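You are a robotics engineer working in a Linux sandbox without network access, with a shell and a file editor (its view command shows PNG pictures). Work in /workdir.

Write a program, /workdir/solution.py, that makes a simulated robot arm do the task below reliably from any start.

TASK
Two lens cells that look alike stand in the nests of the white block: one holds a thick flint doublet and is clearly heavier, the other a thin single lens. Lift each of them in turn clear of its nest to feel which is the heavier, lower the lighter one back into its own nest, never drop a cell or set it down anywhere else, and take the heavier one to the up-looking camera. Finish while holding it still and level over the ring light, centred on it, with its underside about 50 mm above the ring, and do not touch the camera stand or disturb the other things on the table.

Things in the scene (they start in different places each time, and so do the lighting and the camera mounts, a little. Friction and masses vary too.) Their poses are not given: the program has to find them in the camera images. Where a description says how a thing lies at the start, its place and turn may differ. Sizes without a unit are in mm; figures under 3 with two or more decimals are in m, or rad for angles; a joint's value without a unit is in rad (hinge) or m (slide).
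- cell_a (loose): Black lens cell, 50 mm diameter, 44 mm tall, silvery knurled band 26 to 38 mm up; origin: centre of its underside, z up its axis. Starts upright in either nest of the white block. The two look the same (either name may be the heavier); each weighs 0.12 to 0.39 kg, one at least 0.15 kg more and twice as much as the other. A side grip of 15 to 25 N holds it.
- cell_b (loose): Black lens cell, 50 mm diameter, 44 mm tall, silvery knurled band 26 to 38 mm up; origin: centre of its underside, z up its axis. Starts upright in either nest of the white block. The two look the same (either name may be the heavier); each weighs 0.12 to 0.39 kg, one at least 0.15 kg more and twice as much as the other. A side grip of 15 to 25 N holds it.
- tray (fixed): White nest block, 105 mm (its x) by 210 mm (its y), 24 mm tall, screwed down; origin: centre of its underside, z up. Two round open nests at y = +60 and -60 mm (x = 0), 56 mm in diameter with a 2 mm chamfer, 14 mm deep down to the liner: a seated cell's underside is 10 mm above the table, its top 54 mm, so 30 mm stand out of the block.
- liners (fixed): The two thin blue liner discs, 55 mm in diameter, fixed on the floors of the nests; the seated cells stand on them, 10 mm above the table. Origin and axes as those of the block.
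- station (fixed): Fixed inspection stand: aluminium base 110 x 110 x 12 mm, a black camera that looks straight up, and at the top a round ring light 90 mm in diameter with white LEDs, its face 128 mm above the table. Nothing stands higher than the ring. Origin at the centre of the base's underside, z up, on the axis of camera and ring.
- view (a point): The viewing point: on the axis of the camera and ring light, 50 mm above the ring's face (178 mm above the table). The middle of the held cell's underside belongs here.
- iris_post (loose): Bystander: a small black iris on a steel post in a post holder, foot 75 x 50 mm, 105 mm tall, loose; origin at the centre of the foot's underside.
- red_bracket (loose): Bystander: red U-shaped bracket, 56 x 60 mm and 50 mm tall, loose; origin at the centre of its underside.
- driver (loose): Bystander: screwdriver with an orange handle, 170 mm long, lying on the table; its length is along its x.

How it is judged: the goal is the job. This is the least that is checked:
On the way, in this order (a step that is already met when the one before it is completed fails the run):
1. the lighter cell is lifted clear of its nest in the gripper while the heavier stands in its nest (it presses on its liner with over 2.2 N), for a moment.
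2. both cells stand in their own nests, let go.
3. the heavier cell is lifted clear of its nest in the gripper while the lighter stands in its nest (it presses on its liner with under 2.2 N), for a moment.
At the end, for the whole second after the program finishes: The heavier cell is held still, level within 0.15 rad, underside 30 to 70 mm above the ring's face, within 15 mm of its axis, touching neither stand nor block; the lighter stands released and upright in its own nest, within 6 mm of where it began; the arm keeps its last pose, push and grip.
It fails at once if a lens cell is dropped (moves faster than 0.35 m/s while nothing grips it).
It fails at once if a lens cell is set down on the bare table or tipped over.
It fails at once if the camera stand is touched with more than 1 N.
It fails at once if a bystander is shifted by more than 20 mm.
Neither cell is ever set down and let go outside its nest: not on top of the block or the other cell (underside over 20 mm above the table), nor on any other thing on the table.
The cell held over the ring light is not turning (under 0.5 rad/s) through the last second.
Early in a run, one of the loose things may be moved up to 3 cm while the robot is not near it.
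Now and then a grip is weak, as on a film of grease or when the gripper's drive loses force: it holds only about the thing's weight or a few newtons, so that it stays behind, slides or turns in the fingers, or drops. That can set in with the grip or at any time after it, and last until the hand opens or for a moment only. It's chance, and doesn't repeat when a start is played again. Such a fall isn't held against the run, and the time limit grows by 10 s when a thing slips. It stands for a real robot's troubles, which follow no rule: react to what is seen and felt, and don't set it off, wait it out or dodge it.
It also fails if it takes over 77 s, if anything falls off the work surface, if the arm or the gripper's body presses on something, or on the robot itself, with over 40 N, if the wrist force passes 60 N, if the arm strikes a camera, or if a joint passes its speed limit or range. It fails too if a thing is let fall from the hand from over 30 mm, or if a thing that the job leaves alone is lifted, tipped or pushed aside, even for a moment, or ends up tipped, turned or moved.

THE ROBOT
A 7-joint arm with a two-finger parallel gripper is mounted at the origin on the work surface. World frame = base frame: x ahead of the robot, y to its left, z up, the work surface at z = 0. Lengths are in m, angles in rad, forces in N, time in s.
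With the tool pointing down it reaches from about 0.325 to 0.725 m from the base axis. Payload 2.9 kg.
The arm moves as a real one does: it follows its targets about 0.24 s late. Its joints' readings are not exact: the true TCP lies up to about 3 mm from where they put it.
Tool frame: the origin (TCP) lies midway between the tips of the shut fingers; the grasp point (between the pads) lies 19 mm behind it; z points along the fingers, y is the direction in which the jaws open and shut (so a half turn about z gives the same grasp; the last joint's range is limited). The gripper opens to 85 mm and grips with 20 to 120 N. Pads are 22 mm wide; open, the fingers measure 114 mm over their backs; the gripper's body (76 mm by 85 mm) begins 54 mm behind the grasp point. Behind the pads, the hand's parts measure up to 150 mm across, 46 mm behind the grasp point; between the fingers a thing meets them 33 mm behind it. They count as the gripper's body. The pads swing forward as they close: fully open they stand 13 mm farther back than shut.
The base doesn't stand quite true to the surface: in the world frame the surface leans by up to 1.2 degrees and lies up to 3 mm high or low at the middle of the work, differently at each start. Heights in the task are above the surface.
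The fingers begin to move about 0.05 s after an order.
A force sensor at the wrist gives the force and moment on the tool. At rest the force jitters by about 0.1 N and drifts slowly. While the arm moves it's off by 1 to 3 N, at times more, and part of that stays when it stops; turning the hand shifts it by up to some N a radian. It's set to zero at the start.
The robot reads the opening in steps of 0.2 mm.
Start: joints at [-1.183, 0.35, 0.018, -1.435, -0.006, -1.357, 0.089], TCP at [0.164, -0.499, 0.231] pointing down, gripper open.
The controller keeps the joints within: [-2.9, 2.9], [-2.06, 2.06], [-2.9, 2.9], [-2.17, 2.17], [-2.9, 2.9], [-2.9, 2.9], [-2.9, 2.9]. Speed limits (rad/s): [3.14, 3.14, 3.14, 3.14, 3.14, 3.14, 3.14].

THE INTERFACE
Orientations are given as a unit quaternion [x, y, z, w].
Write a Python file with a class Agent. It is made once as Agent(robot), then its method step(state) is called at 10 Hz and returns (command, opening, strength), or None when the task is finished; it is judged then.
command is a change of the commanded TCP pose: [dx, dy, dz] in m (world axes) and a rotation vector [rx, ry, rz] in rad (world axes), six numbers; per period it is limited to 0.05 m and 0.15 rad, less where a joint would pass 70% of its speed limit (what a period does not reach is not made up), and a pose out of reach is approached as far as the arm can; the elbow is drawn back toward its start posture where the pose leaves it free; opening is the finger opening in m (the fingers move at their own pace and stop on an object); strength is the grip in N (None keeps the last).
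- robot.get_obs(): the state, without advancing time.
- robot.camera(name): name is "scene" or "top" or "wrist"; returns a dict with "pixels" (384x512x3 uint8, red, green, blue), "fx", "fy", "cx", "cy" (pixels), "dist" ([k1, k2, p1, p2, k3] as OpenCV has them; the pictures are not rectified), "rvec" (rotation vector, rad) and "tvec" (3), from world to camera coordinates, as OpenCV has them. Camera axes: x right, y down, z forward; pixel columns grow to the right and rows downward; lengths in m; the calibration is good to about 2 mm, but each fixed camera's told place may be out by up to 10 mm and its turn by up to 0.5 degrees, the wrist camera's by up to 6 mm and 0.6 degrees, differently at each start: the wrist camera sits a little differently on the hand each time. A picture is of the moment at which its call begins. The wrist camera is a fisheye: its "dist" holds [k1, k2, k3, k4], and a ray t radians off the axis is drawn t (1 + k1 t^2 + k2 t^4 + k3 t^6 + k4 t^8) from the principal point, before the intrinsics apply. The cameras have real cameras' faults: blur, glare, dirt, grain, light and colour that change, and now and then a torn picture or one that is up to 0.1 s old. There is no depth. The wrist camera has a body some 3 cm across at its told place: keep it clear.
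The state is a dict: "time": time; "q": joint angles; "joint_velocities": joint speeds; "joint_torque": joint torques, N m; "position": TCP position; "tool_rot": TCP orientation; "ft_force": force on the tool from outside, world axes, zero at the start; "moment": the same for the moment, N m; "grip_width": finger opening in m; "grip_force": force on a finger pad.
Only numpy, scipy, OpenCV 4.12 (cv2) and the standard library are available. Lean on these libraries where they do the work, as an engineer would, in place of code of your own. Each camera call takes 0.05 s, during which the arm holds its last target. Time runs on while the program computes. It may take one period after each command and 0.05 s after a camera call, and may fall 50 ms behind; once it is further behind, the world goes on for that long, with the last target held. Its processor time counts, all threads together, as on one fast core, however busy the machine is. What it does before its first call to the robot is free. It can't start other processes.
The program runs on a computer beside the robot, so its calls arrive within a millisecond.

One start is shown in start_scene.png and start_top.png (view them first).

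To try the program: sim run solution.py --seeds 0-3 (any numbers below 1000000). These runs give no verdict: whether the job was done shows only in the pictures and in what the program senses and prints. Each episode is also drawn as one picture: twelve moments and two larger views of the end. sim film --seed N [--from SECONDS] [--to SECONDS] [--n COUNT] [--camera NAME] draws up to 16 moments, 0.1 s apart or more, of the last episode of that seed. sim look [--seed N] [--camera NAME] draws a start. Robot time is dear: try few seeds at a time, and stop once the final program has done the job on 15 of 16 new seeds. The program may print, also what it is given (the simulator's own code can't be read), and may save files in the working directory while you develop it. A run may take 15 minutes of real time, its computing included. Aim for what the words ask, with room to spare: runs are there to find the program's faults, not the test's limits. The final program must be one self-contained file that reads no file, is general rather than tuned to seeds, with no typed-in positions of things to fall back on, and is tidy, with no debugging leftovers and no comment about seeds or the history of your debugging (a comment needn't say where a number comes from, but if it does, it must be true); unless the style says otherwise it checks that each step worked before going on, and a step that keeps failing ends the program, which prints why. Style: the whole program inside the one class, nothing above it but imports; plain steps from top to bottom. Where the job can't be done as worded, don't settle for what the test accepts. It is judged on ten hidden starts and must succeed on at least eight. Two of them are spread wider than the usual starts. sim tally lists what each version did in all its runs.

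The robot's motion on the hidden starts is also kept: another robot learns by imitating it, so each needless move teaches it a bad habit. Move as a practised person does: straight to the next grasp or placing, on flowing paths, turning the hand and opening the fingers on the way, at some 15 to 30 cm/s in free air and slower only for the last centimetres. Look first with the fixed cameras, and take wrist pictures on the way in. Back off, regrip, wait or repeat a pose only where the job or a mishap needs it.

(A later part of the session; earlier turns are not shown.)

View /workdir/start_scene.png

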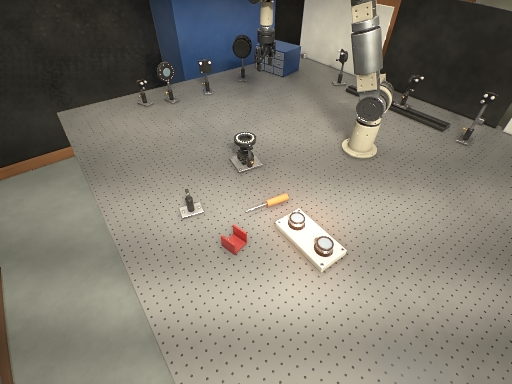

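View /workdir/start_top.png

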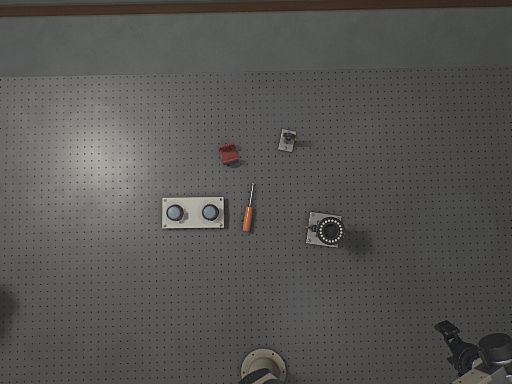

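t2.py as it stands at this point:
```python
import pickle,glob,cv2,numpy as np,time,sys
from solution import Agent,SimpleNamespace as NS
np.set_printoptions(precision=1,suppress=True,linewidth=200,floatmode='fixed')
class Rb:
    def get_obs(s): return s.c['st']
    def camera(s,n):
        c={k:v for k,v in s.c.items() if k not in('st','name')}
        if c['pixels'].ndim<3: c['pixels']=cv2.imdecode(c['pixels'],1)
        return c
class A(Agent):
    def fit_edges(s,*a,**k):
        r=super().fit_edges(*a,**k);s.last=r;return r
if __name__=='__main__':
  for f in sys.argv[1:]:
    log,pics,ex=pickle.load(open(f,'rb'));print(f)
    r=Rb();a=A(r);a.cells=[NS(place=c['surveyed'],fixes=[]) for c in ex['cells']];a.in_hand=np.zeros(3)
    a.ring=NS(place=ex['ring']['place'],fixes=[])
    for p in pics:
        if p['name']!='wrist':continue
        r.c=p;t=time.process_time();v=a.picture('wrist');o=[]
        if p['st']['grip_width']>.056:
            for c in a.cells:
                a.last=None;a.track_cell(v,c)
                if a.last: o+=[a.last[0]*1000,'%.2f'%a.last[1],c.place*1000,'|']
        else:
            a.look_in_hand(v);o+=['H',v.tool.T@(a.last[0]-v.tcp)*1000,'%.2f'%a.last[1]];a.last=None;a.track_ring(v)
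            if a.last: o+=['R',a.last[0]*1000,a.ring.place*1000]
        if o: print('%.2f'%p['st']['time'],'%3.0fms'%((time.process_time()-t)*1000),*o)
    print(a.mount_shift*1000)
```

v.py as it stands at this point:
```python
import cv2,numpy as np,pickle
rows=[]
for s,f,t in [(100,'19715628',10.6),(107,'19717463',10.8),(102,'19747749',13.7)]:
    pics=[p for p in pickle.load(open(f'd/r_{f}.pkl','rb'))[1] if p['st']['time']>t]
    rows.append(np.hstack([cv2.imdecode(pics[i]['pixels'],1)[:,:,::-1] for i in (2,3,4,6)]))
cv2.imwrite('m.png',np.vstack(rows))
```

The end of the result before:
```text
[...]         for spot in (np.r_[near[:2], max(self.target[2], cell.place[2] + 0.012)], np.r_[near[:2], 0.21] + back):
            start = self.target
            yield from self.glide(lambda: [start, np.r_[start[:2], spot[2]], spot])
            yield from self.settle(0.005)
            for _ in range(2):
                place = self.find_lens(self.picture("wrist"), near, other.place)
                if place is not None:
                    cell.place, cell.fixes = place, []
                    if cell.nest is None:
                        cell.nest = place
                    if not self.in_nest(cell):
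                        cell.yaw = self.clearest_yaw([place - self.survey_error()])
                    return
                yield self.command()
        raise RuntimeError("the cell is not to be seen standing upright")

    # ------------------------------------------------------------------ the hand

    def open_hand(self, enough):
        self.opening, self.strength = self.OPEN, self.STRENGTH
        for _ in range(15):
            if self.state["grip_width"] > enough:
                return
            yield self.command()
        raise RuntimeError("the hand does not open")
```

```bash
cd /workdir; cat > t4.py <<'E'
from t2 import *
from scipy.spatial.transform import Rotation as R
for f,ts in [('d/r_19422573.pkl',[10.3,10.7,11.4,12.4]),('d/r_19628800.pkl',[15.05,15.4,16.5]),('d/r_19199983.pkl',[10.4,11.8,12.5]),('d/r_19368737.pkl',[10,11,12,13]),('d/r_19416866.pkl',[13.2,13.65,15.17,19.3])]:
    log,pics,ex=pickle.load(open(f,'rb'));r=Rb();a=A(r);a.mount_fits=[0]*9;a.mount_shift=ex['mount']
    r.c=pics[1];a.picture('wrist');E0=a.lens_edges;o=[]
    for t in ts:
        r.c=min(pics,key=lambda p:abs(p['st']['time']-t));v=a.picture('wrist');a.in_hand=np.array([0,0,-.02]);a.lens_edges=E0;a.look_in_hand(v);g=a.last[0]
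        th=np.arange(-.3,.31,.025)
        s=[a.fit_edges(v,E0@R.from_rotvec(x*v.tool[:,1]).as_matrix().T,[g],knee=.5)[1] for x in th]
        o.append('%.1f:%.3f(z%.0f)'%(t,th[np.argmax(s)],a.in_hand[2]*1000))
    print(f,o)
E
python3 t4.py; sim run solution.py --seeds 200-215 | grep -v drawn
```

```text
d/r_19422573.pkl ['10.3:0.050(z-22)', '10.7:0.075(z-22)', '11.4:0.050(z-18)', '12.4:0.050(z-18)']
d/r_19628800.pkl ['15.1:0.050(z-22)', '15.4:0.075(z-14)', '16.5:0.100(z-9)']
d/r_19199983.pkl ['10.4:0.050(z-21)', '11.8:0.050(z-15)', '12.5:0.050(z-16)']
d/r_19368737.pkl ['10.0:0.025(z-22)', '11.0:0.025(z-22)', '12.0:0.025(z-23)', '13.0:0.025(z-23)']
d/r_19416866.pkl ['13.2:0.000(z-21)', '13.7:0.000(z-17)', '15.2:0.000(z-17)', '19.3:0.025(z-17)']
seed 200: ran (14.81 s, 0.41 s of it while the program computed)
  peaks (forces smoothed over 0.04 s; joint_speed as a share of its limit): {'wrist_N': 7.36, 'joint_speed': 0.2}
  printed:
    The cells weigh 1.38 N and 3.49 N.
    The heavier cell is 53 mm above the ring, 1 mm off its axis.
seed 201: ran (14.03 s, 0.43 s of it while the program computed)
  peaks (forces smoothed over 0.04 s; joint_speed as a share of its limit): {'wrist_N': 6.92, 'joint_speed': 0.21}
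  printed:
    The cells weigh 1.46 N and 3.58 N.
    The heavier cell is 51 mm above the ring, 2 mm off its axis.
seed 202: ran (14.57 s, 0.38 s of it while the program computed)
  peaks (forces smoothed over 0.04 s; joint_speed as a share of its limit): {'wrist_N': 5.59, 'joint_speed': 0.22}
  printed:
    The cells weigh 1.38 N and 2.87 N.
    The heavier cell is 49 mm above the ring, 2 mm off its axis.
seed 203: ran (14.61 s, 0.26 s of it while the program computed)
  peaks (forces smoothed over 0.04 s; joint_speed as a share of its limit): {'wrist_N': 5.43, 'joint_speed': 0.24}
  printed:
    The cells weigh 0.91 N and 3.89 N.
    The heavier cell is 49 mm above the ring, 2 mm off its axis.
seed 204: ran (14.05 s, 0.15 s of it while the program computed)
  peaks (forces smoothed over 0.04 s; joint_speed as a share of its limit): {'wrist_N': 5.45, 'joint_speed': 0.17}
  printed:
    The cells weigh 1.23 N and 3.00 N.
    The heavier cell is 50 mm above the ring, 1 mm off its axis.
seed 205: ran (13.55 s, 0.1 s of it while the program computed)
  peaks (forces smoothed over 0.04 s; joint_speed as a share of its limit): {'wrist_N': 6.46, 'joint_speed': 0.19}
  printed:
    The cells weigh 1.37 N and 3.84 N.
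    The heavier cell is 51 mm above the ring, 0 mm off its axis.
seed 206: ran (18.47 s, 0.38 s of it while the program computed)
  peaks (forces smoothed over 0.04 s; joint_speed as a share of its limit): {'wrist_N': 6.56, 'joint_speed': 0.16}
  printed:
    The cells weigh 3.07 N and 1.24 N.
    The heavier cell is 50 mm above the ring, 1 mm off its axis.
seed 207: ran (16.82 s, 0.32 s of it while the program computed)
  peaks (forces smoothed over 0.04 s; joint_speed as a share of its limit): {'wrist_N': 5.52, 'joint_speed': 0.16}
  printed:
    The cells weigh 1.51 N and 3.17 N.
    The cell slipped in the fingers; putting it down for a new grip.
    The heavier cell is 50 mm above the ring, 2 mm off its axis.
seed 208: ran (14.25 s, 0.35 s of it while the program computed)
  peaks (forces smoothed over 0.04 s; joint_speed as a share of its limit): {'wrist_N': 7.03, 'joint_speed': 0.21}
  printed:
    The cells weigh 1.40 N and 3.48 N.
    The heavier cell is 51 mm above the ring, 1 mm off its axis.
seed 209: ran (18.97 s, 0.12 s of it while the program computed)
  peaks (forces smoothed over 0.04 s; joint_speed as a share of its limit): {'wrist_N': 5.99, 'joint_speed': 0.24}
  printed:
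    The cells weigh 3.67 N and 1.47 N.
    The heavier cell is 49 mm above the ring, 1 mm off its axis.
seed 210: ran (18.87 s, 0.28 s of it while the program computed)
  peaks (forces smoothed over 0.04 s; joint_speed as a share of its limit): {'wrist_N': 6.51, 'joint_speed': 0.18}
  printed:
    The cells weigh 3.06 N and 1.06 N.
    The heavier cell is 50 mm above the ring, 2 mm off its axis.
seed 211: ran (14.58 s, 0.38 s of it while the program computed)
  peaks (forces smoothed over 0.04 s; joint_speed as a share of its limit): {'wrist_N': 5.43, 'joint_speed': 0.22}
  printed:
    The cells weigh 1.70 N and 3.12 N.
    The heavier cell is 52 mm above the ring, 1 mm off its axis.
seed 212: ran (22.34 s, 0.24 s of it while the program computed)
  peaks (forces smoothed over 0.04 s; joint_speed as a share of its limit): {'wrist_N': 6.97, 'joint_speed': 0.18}
  printed:
    The cell fell out of the fingers.
    The cells weigh 3.45 N and 1.42 N.
    The heavier cell is 50 mm above the ring, 2 mm off its axis.
seed 213: ran (15.12 s, 0.27 s of it while the program computed)
  peaks (forces smoothed over 0.04 s; joint_speed as a share of its limit): {'wrist_N': 6.15, 'joint_speed': 0.17}
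  printed:
    The cells weigh 1.54 N and 3.02 N.
    The heavier cell is 49 mm above the ring, 2 mm off its axis.
seed 214: ran (18.21 s, 0.26 s of it while the program computed)
  peaks (forces smoothed over 0.04 s; joint_speed as a share of its limit): {'wrist_N': 6.53, 'joint_speed': 0.26}
  printed:
    The cells weigh 3.36 N and 1.24 N.
    The heavier cell is 49 mm above the ring, 3 mm off its axis.
seed 215: ran (13.69 s, 0.24 s of it while the program computed)
  peaks (forces smoothed over 0.04 s; joint_speed as a share of its limit): {'wrist_N': 5.64, 'joint_speed': 0.17}
  printed:
    The cells weigh 1.18 N and 3.36 N.
    The heavier cell is 50 mm above the ring, 1 mm off its axis.
16 run
```

```bash
cd /workdir; sim tally; cat > v.py <<'E'
import cv2,numpy as np,glob,os
o=[]
for s in range(200,216):
    im=cv2.imread(max(glob.glob(f'pics/film_*_{s}.png'),key=os.path.getmtime))
    w=im[675+60:675+340,160:460];t=im[675+90:675+370,600+100:600+500];sc=cv2.resize(im[450+20:450+160,900+90:900+240],(300,280),interpolation=cv2.INTER_CUBIC)
    o.append(np.hstack([w,t,sc]))
cv2.imwrite('m.png',np.vstack([np.hstack(o[i:i+2]) for i in range(0,8,2)]))
cv2.imwrite('m2.png',np.vstack([np.hstack(o[i:i+2]) for i in range(8,16,2)]))
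E
python3 v.py
```

View /workdir/m.png

View /workdir/m2.png

```text
version 1, grab.py: 4 runs, on seeds 0-3; peak wrist force 1 N, highest fall 0 mm, largest shift of a thing to be left alone 0 mm
version 2, ex.py: 3 runs, on seeds 1-3; peak wrist force 1 N, highest fall 0 mm, largest shift of a thing to be left alone 0 mm
version 3, dev.py: 2 runs, on seeds 1-2; peak wrist force 56 N, highest fall 2 mm, largest shift of a thing to be left alone 670 mm
version 4, dev.py: 4 runs, on seeds 1-4; peak wrist force 18 N, highest fall 3 mm, largest shift of a thing to be left alone 560 mm
version 5, dev.py: 6 runs, on seeds 2,4-5,9,11,15; peak wrist force 8 N, highest fall 2 mm, largest shift of a thing to be left alone 671 mm
version 6, dev.py: 8 runs, on seeds 100-107; peak wrist force 14 N, highest fall 1 mm, largest shift of a thing to be left alone 572 mm
version 7, devinj.py: 4 runs, on seeds 100-102,106; peak wrist force 7 N, highest fall 163 mm, largest shift of a thing to be left alone 465 mm
version 8, devinj.py: 3 runs, on seeds 2,6,24; peak wrist force 25 N, highest fall 149 mm, largest shift of a thing to be left alone 284 mm
version 9, devinj.py: 3 runs, on seeds 100,102,107; peak wrist force 7 N, highest fall 52 mm, largest shift of a thing to be left alone 385 mm
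version 10, solution.py as it stands: 16 runs, on seeds 200-215; peak wrist force 7 N, highest fall 1 mm, largest shift of a thing to be left alone 578 mm
```

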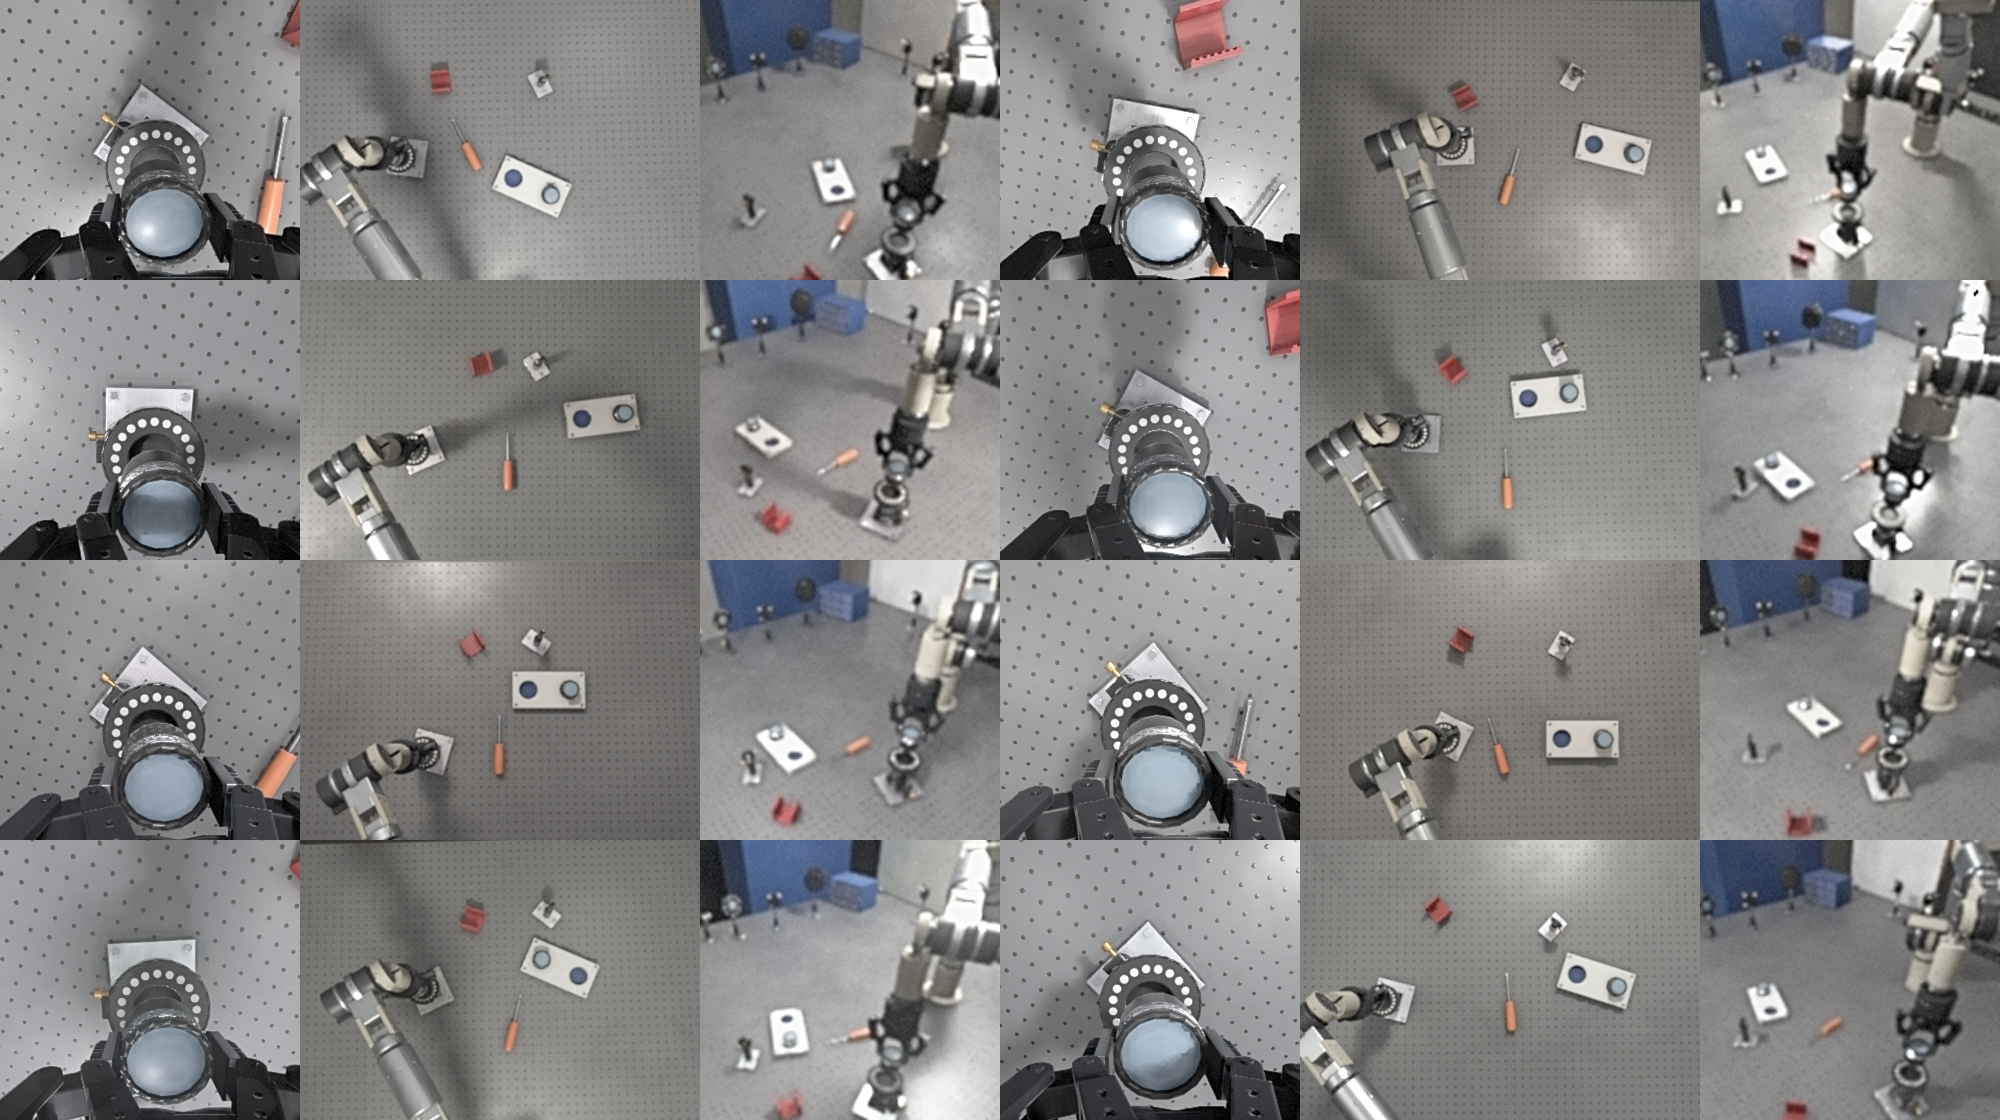

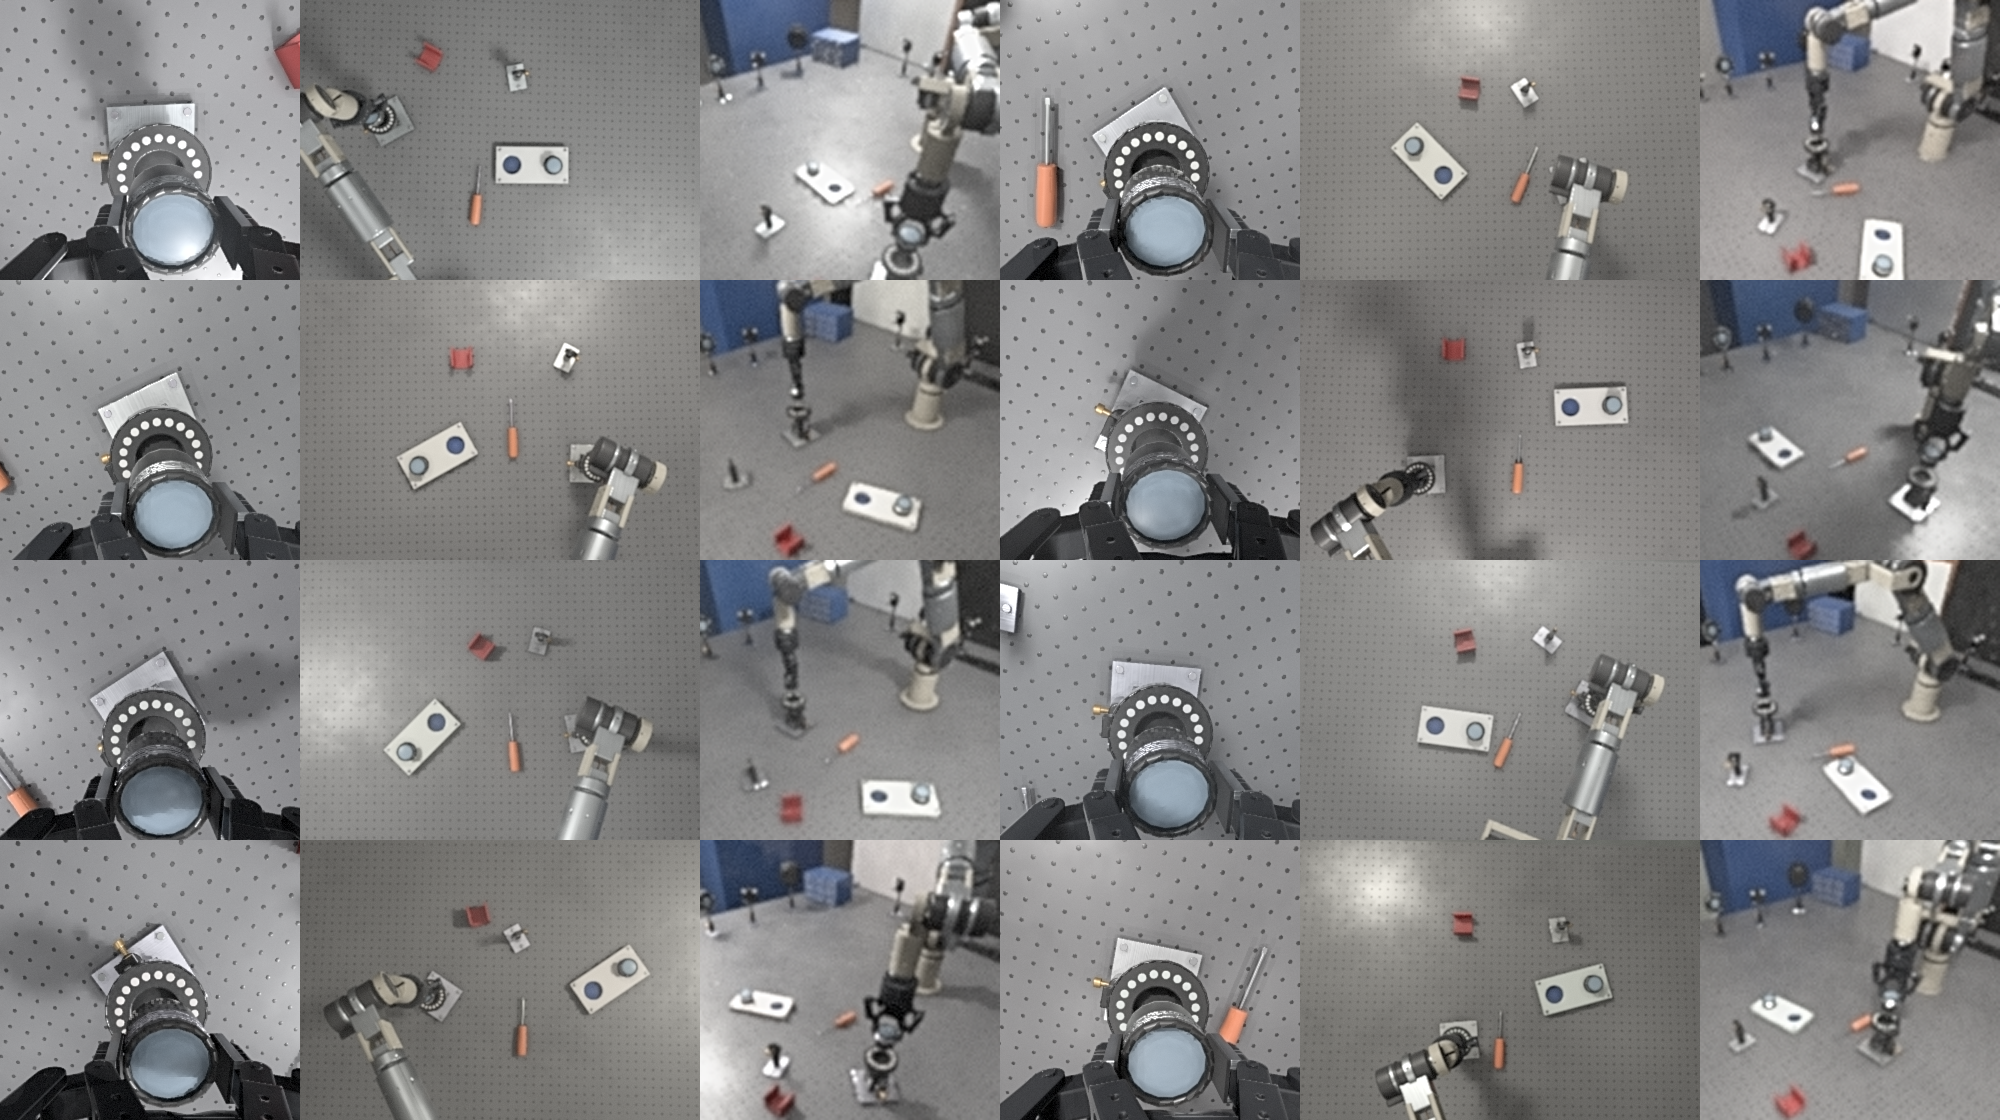

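```bash
cd /workdir; for s in $(seq 200 215); do sim film --seed $s --n 2 --camera top; done > films.txt; cat > v.py <<'E'
import cv2,numpy as np
o=[]
for l in open('films.txt'):
    im=cv2.imread(l.split()[-1]);print(im.shape,end=' ')
    h,w=im.shape[:2];W=h*4//3
    a,b=[cv2.cvtColor(im[:,i*W:(i+1)*W],cv2.COLOR_BGR2GRAY) for i in(0,1)]
    c=np.dstack([a,a,b])[int(h*.22):int(h*.8),int(W*.2):int(W*.82)]
    o.append(cv2.resize(c,(490,345),interpolation=cv2.INTER_CUBIC))
cv2.imwrite('m.png',np.vstack([np.hstack(o[i:i+4]) for i in range(0,16,4)]))
E
python3 v.py
```

View /workdir/m.png

```text
(450, 1200, 3) (450, 1200, 3) (450, 1200, 3) (450, 1200, 3) (450, 1200, 3) (450, 1200, 3) (450, 1200, 3) (450, 1200, 3) (450, 1200, 3) (450, 1200, 3) (450, 1200, 3) (450, 1200, 3) (450, 1200, 3) (450, 1200, 3) (450, 1200, 3) (450, 1200, 3)
```

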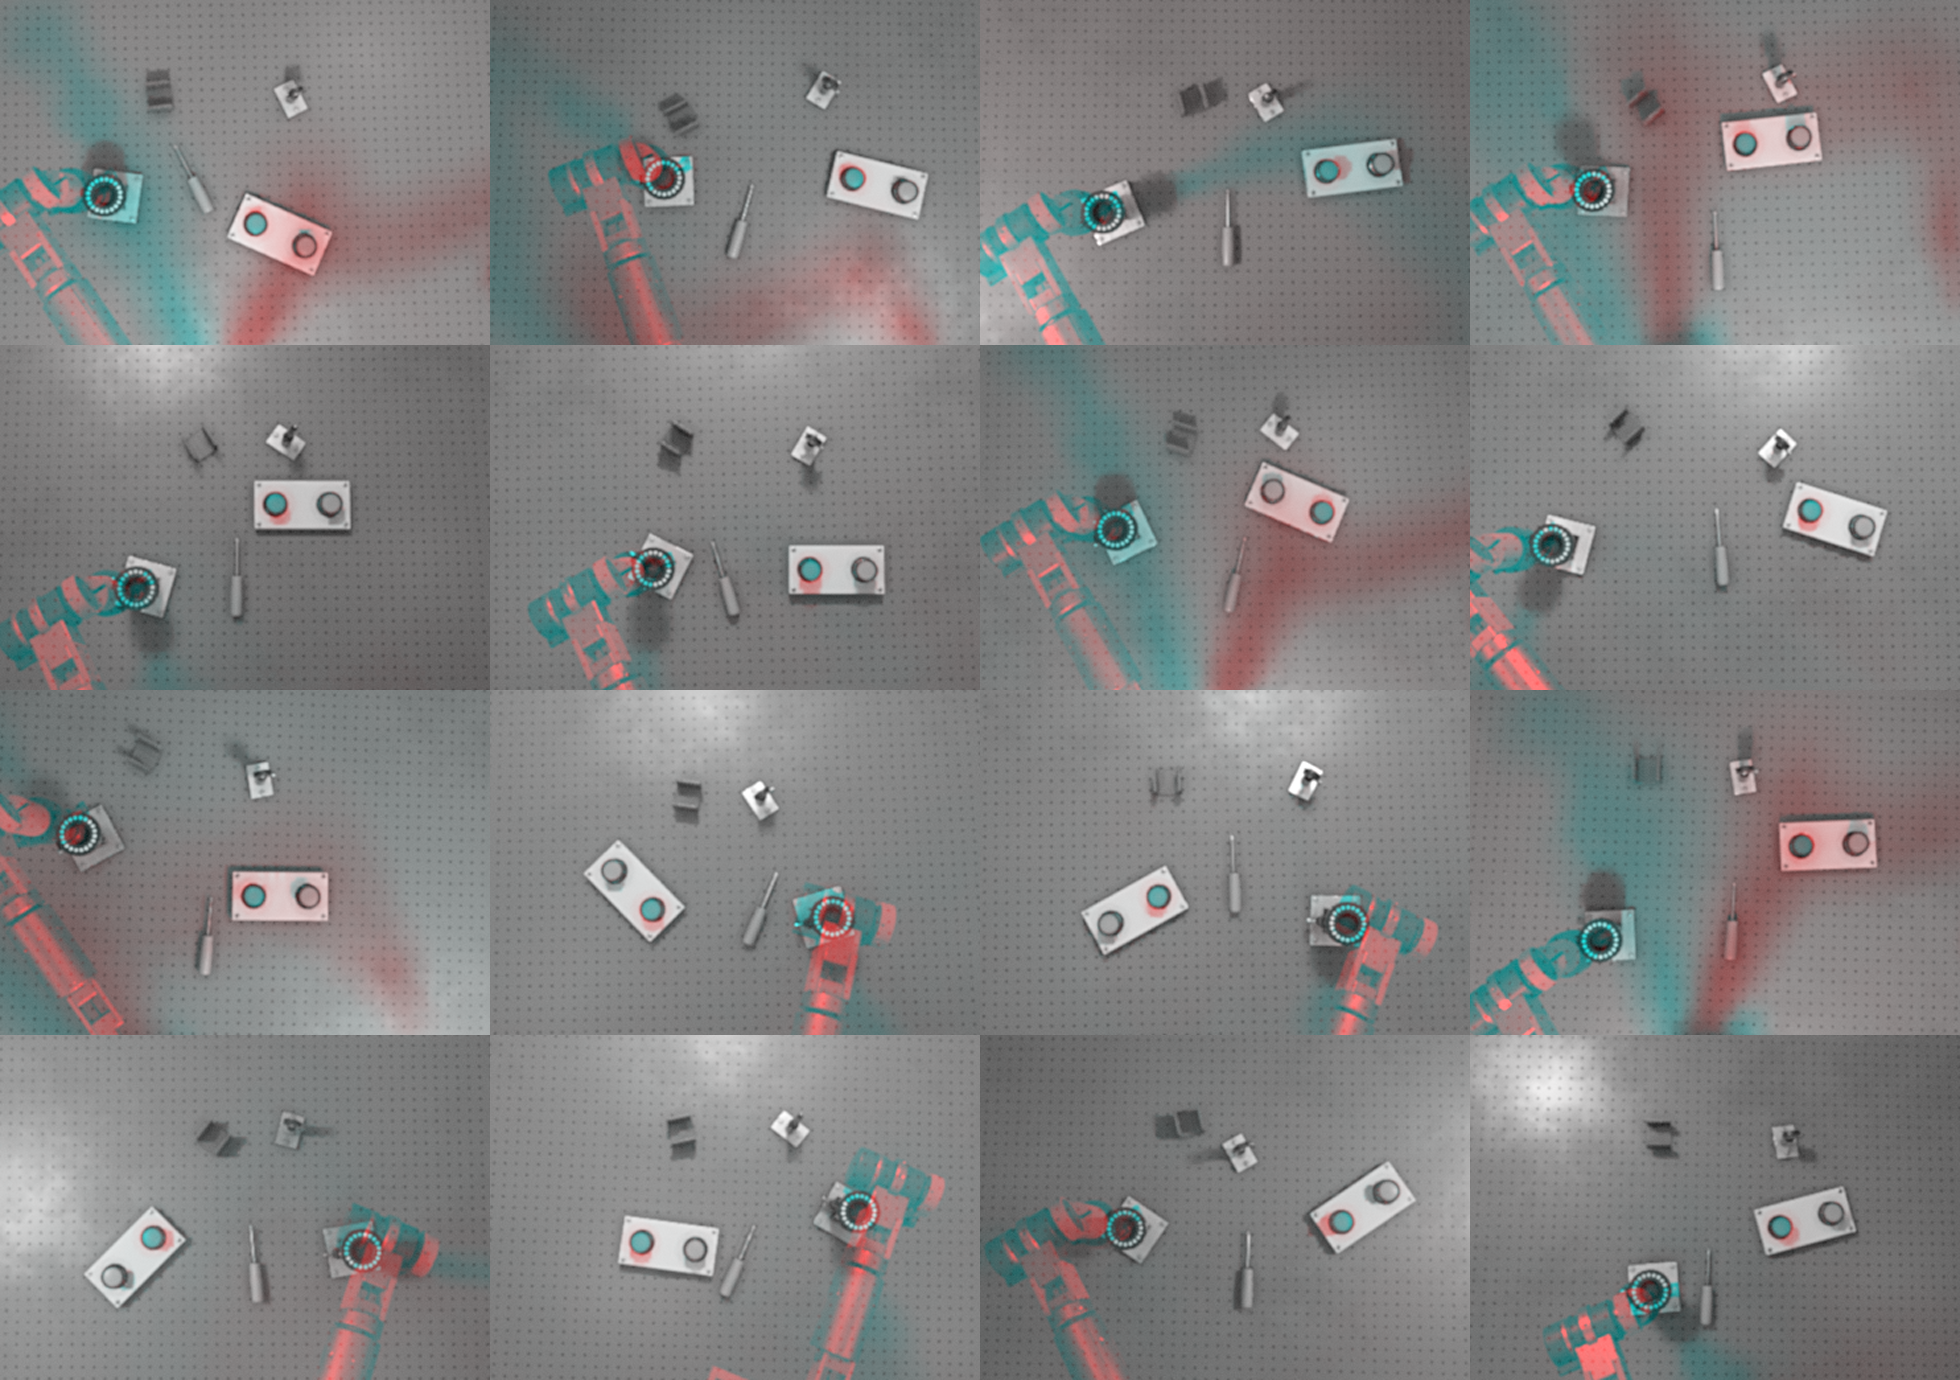

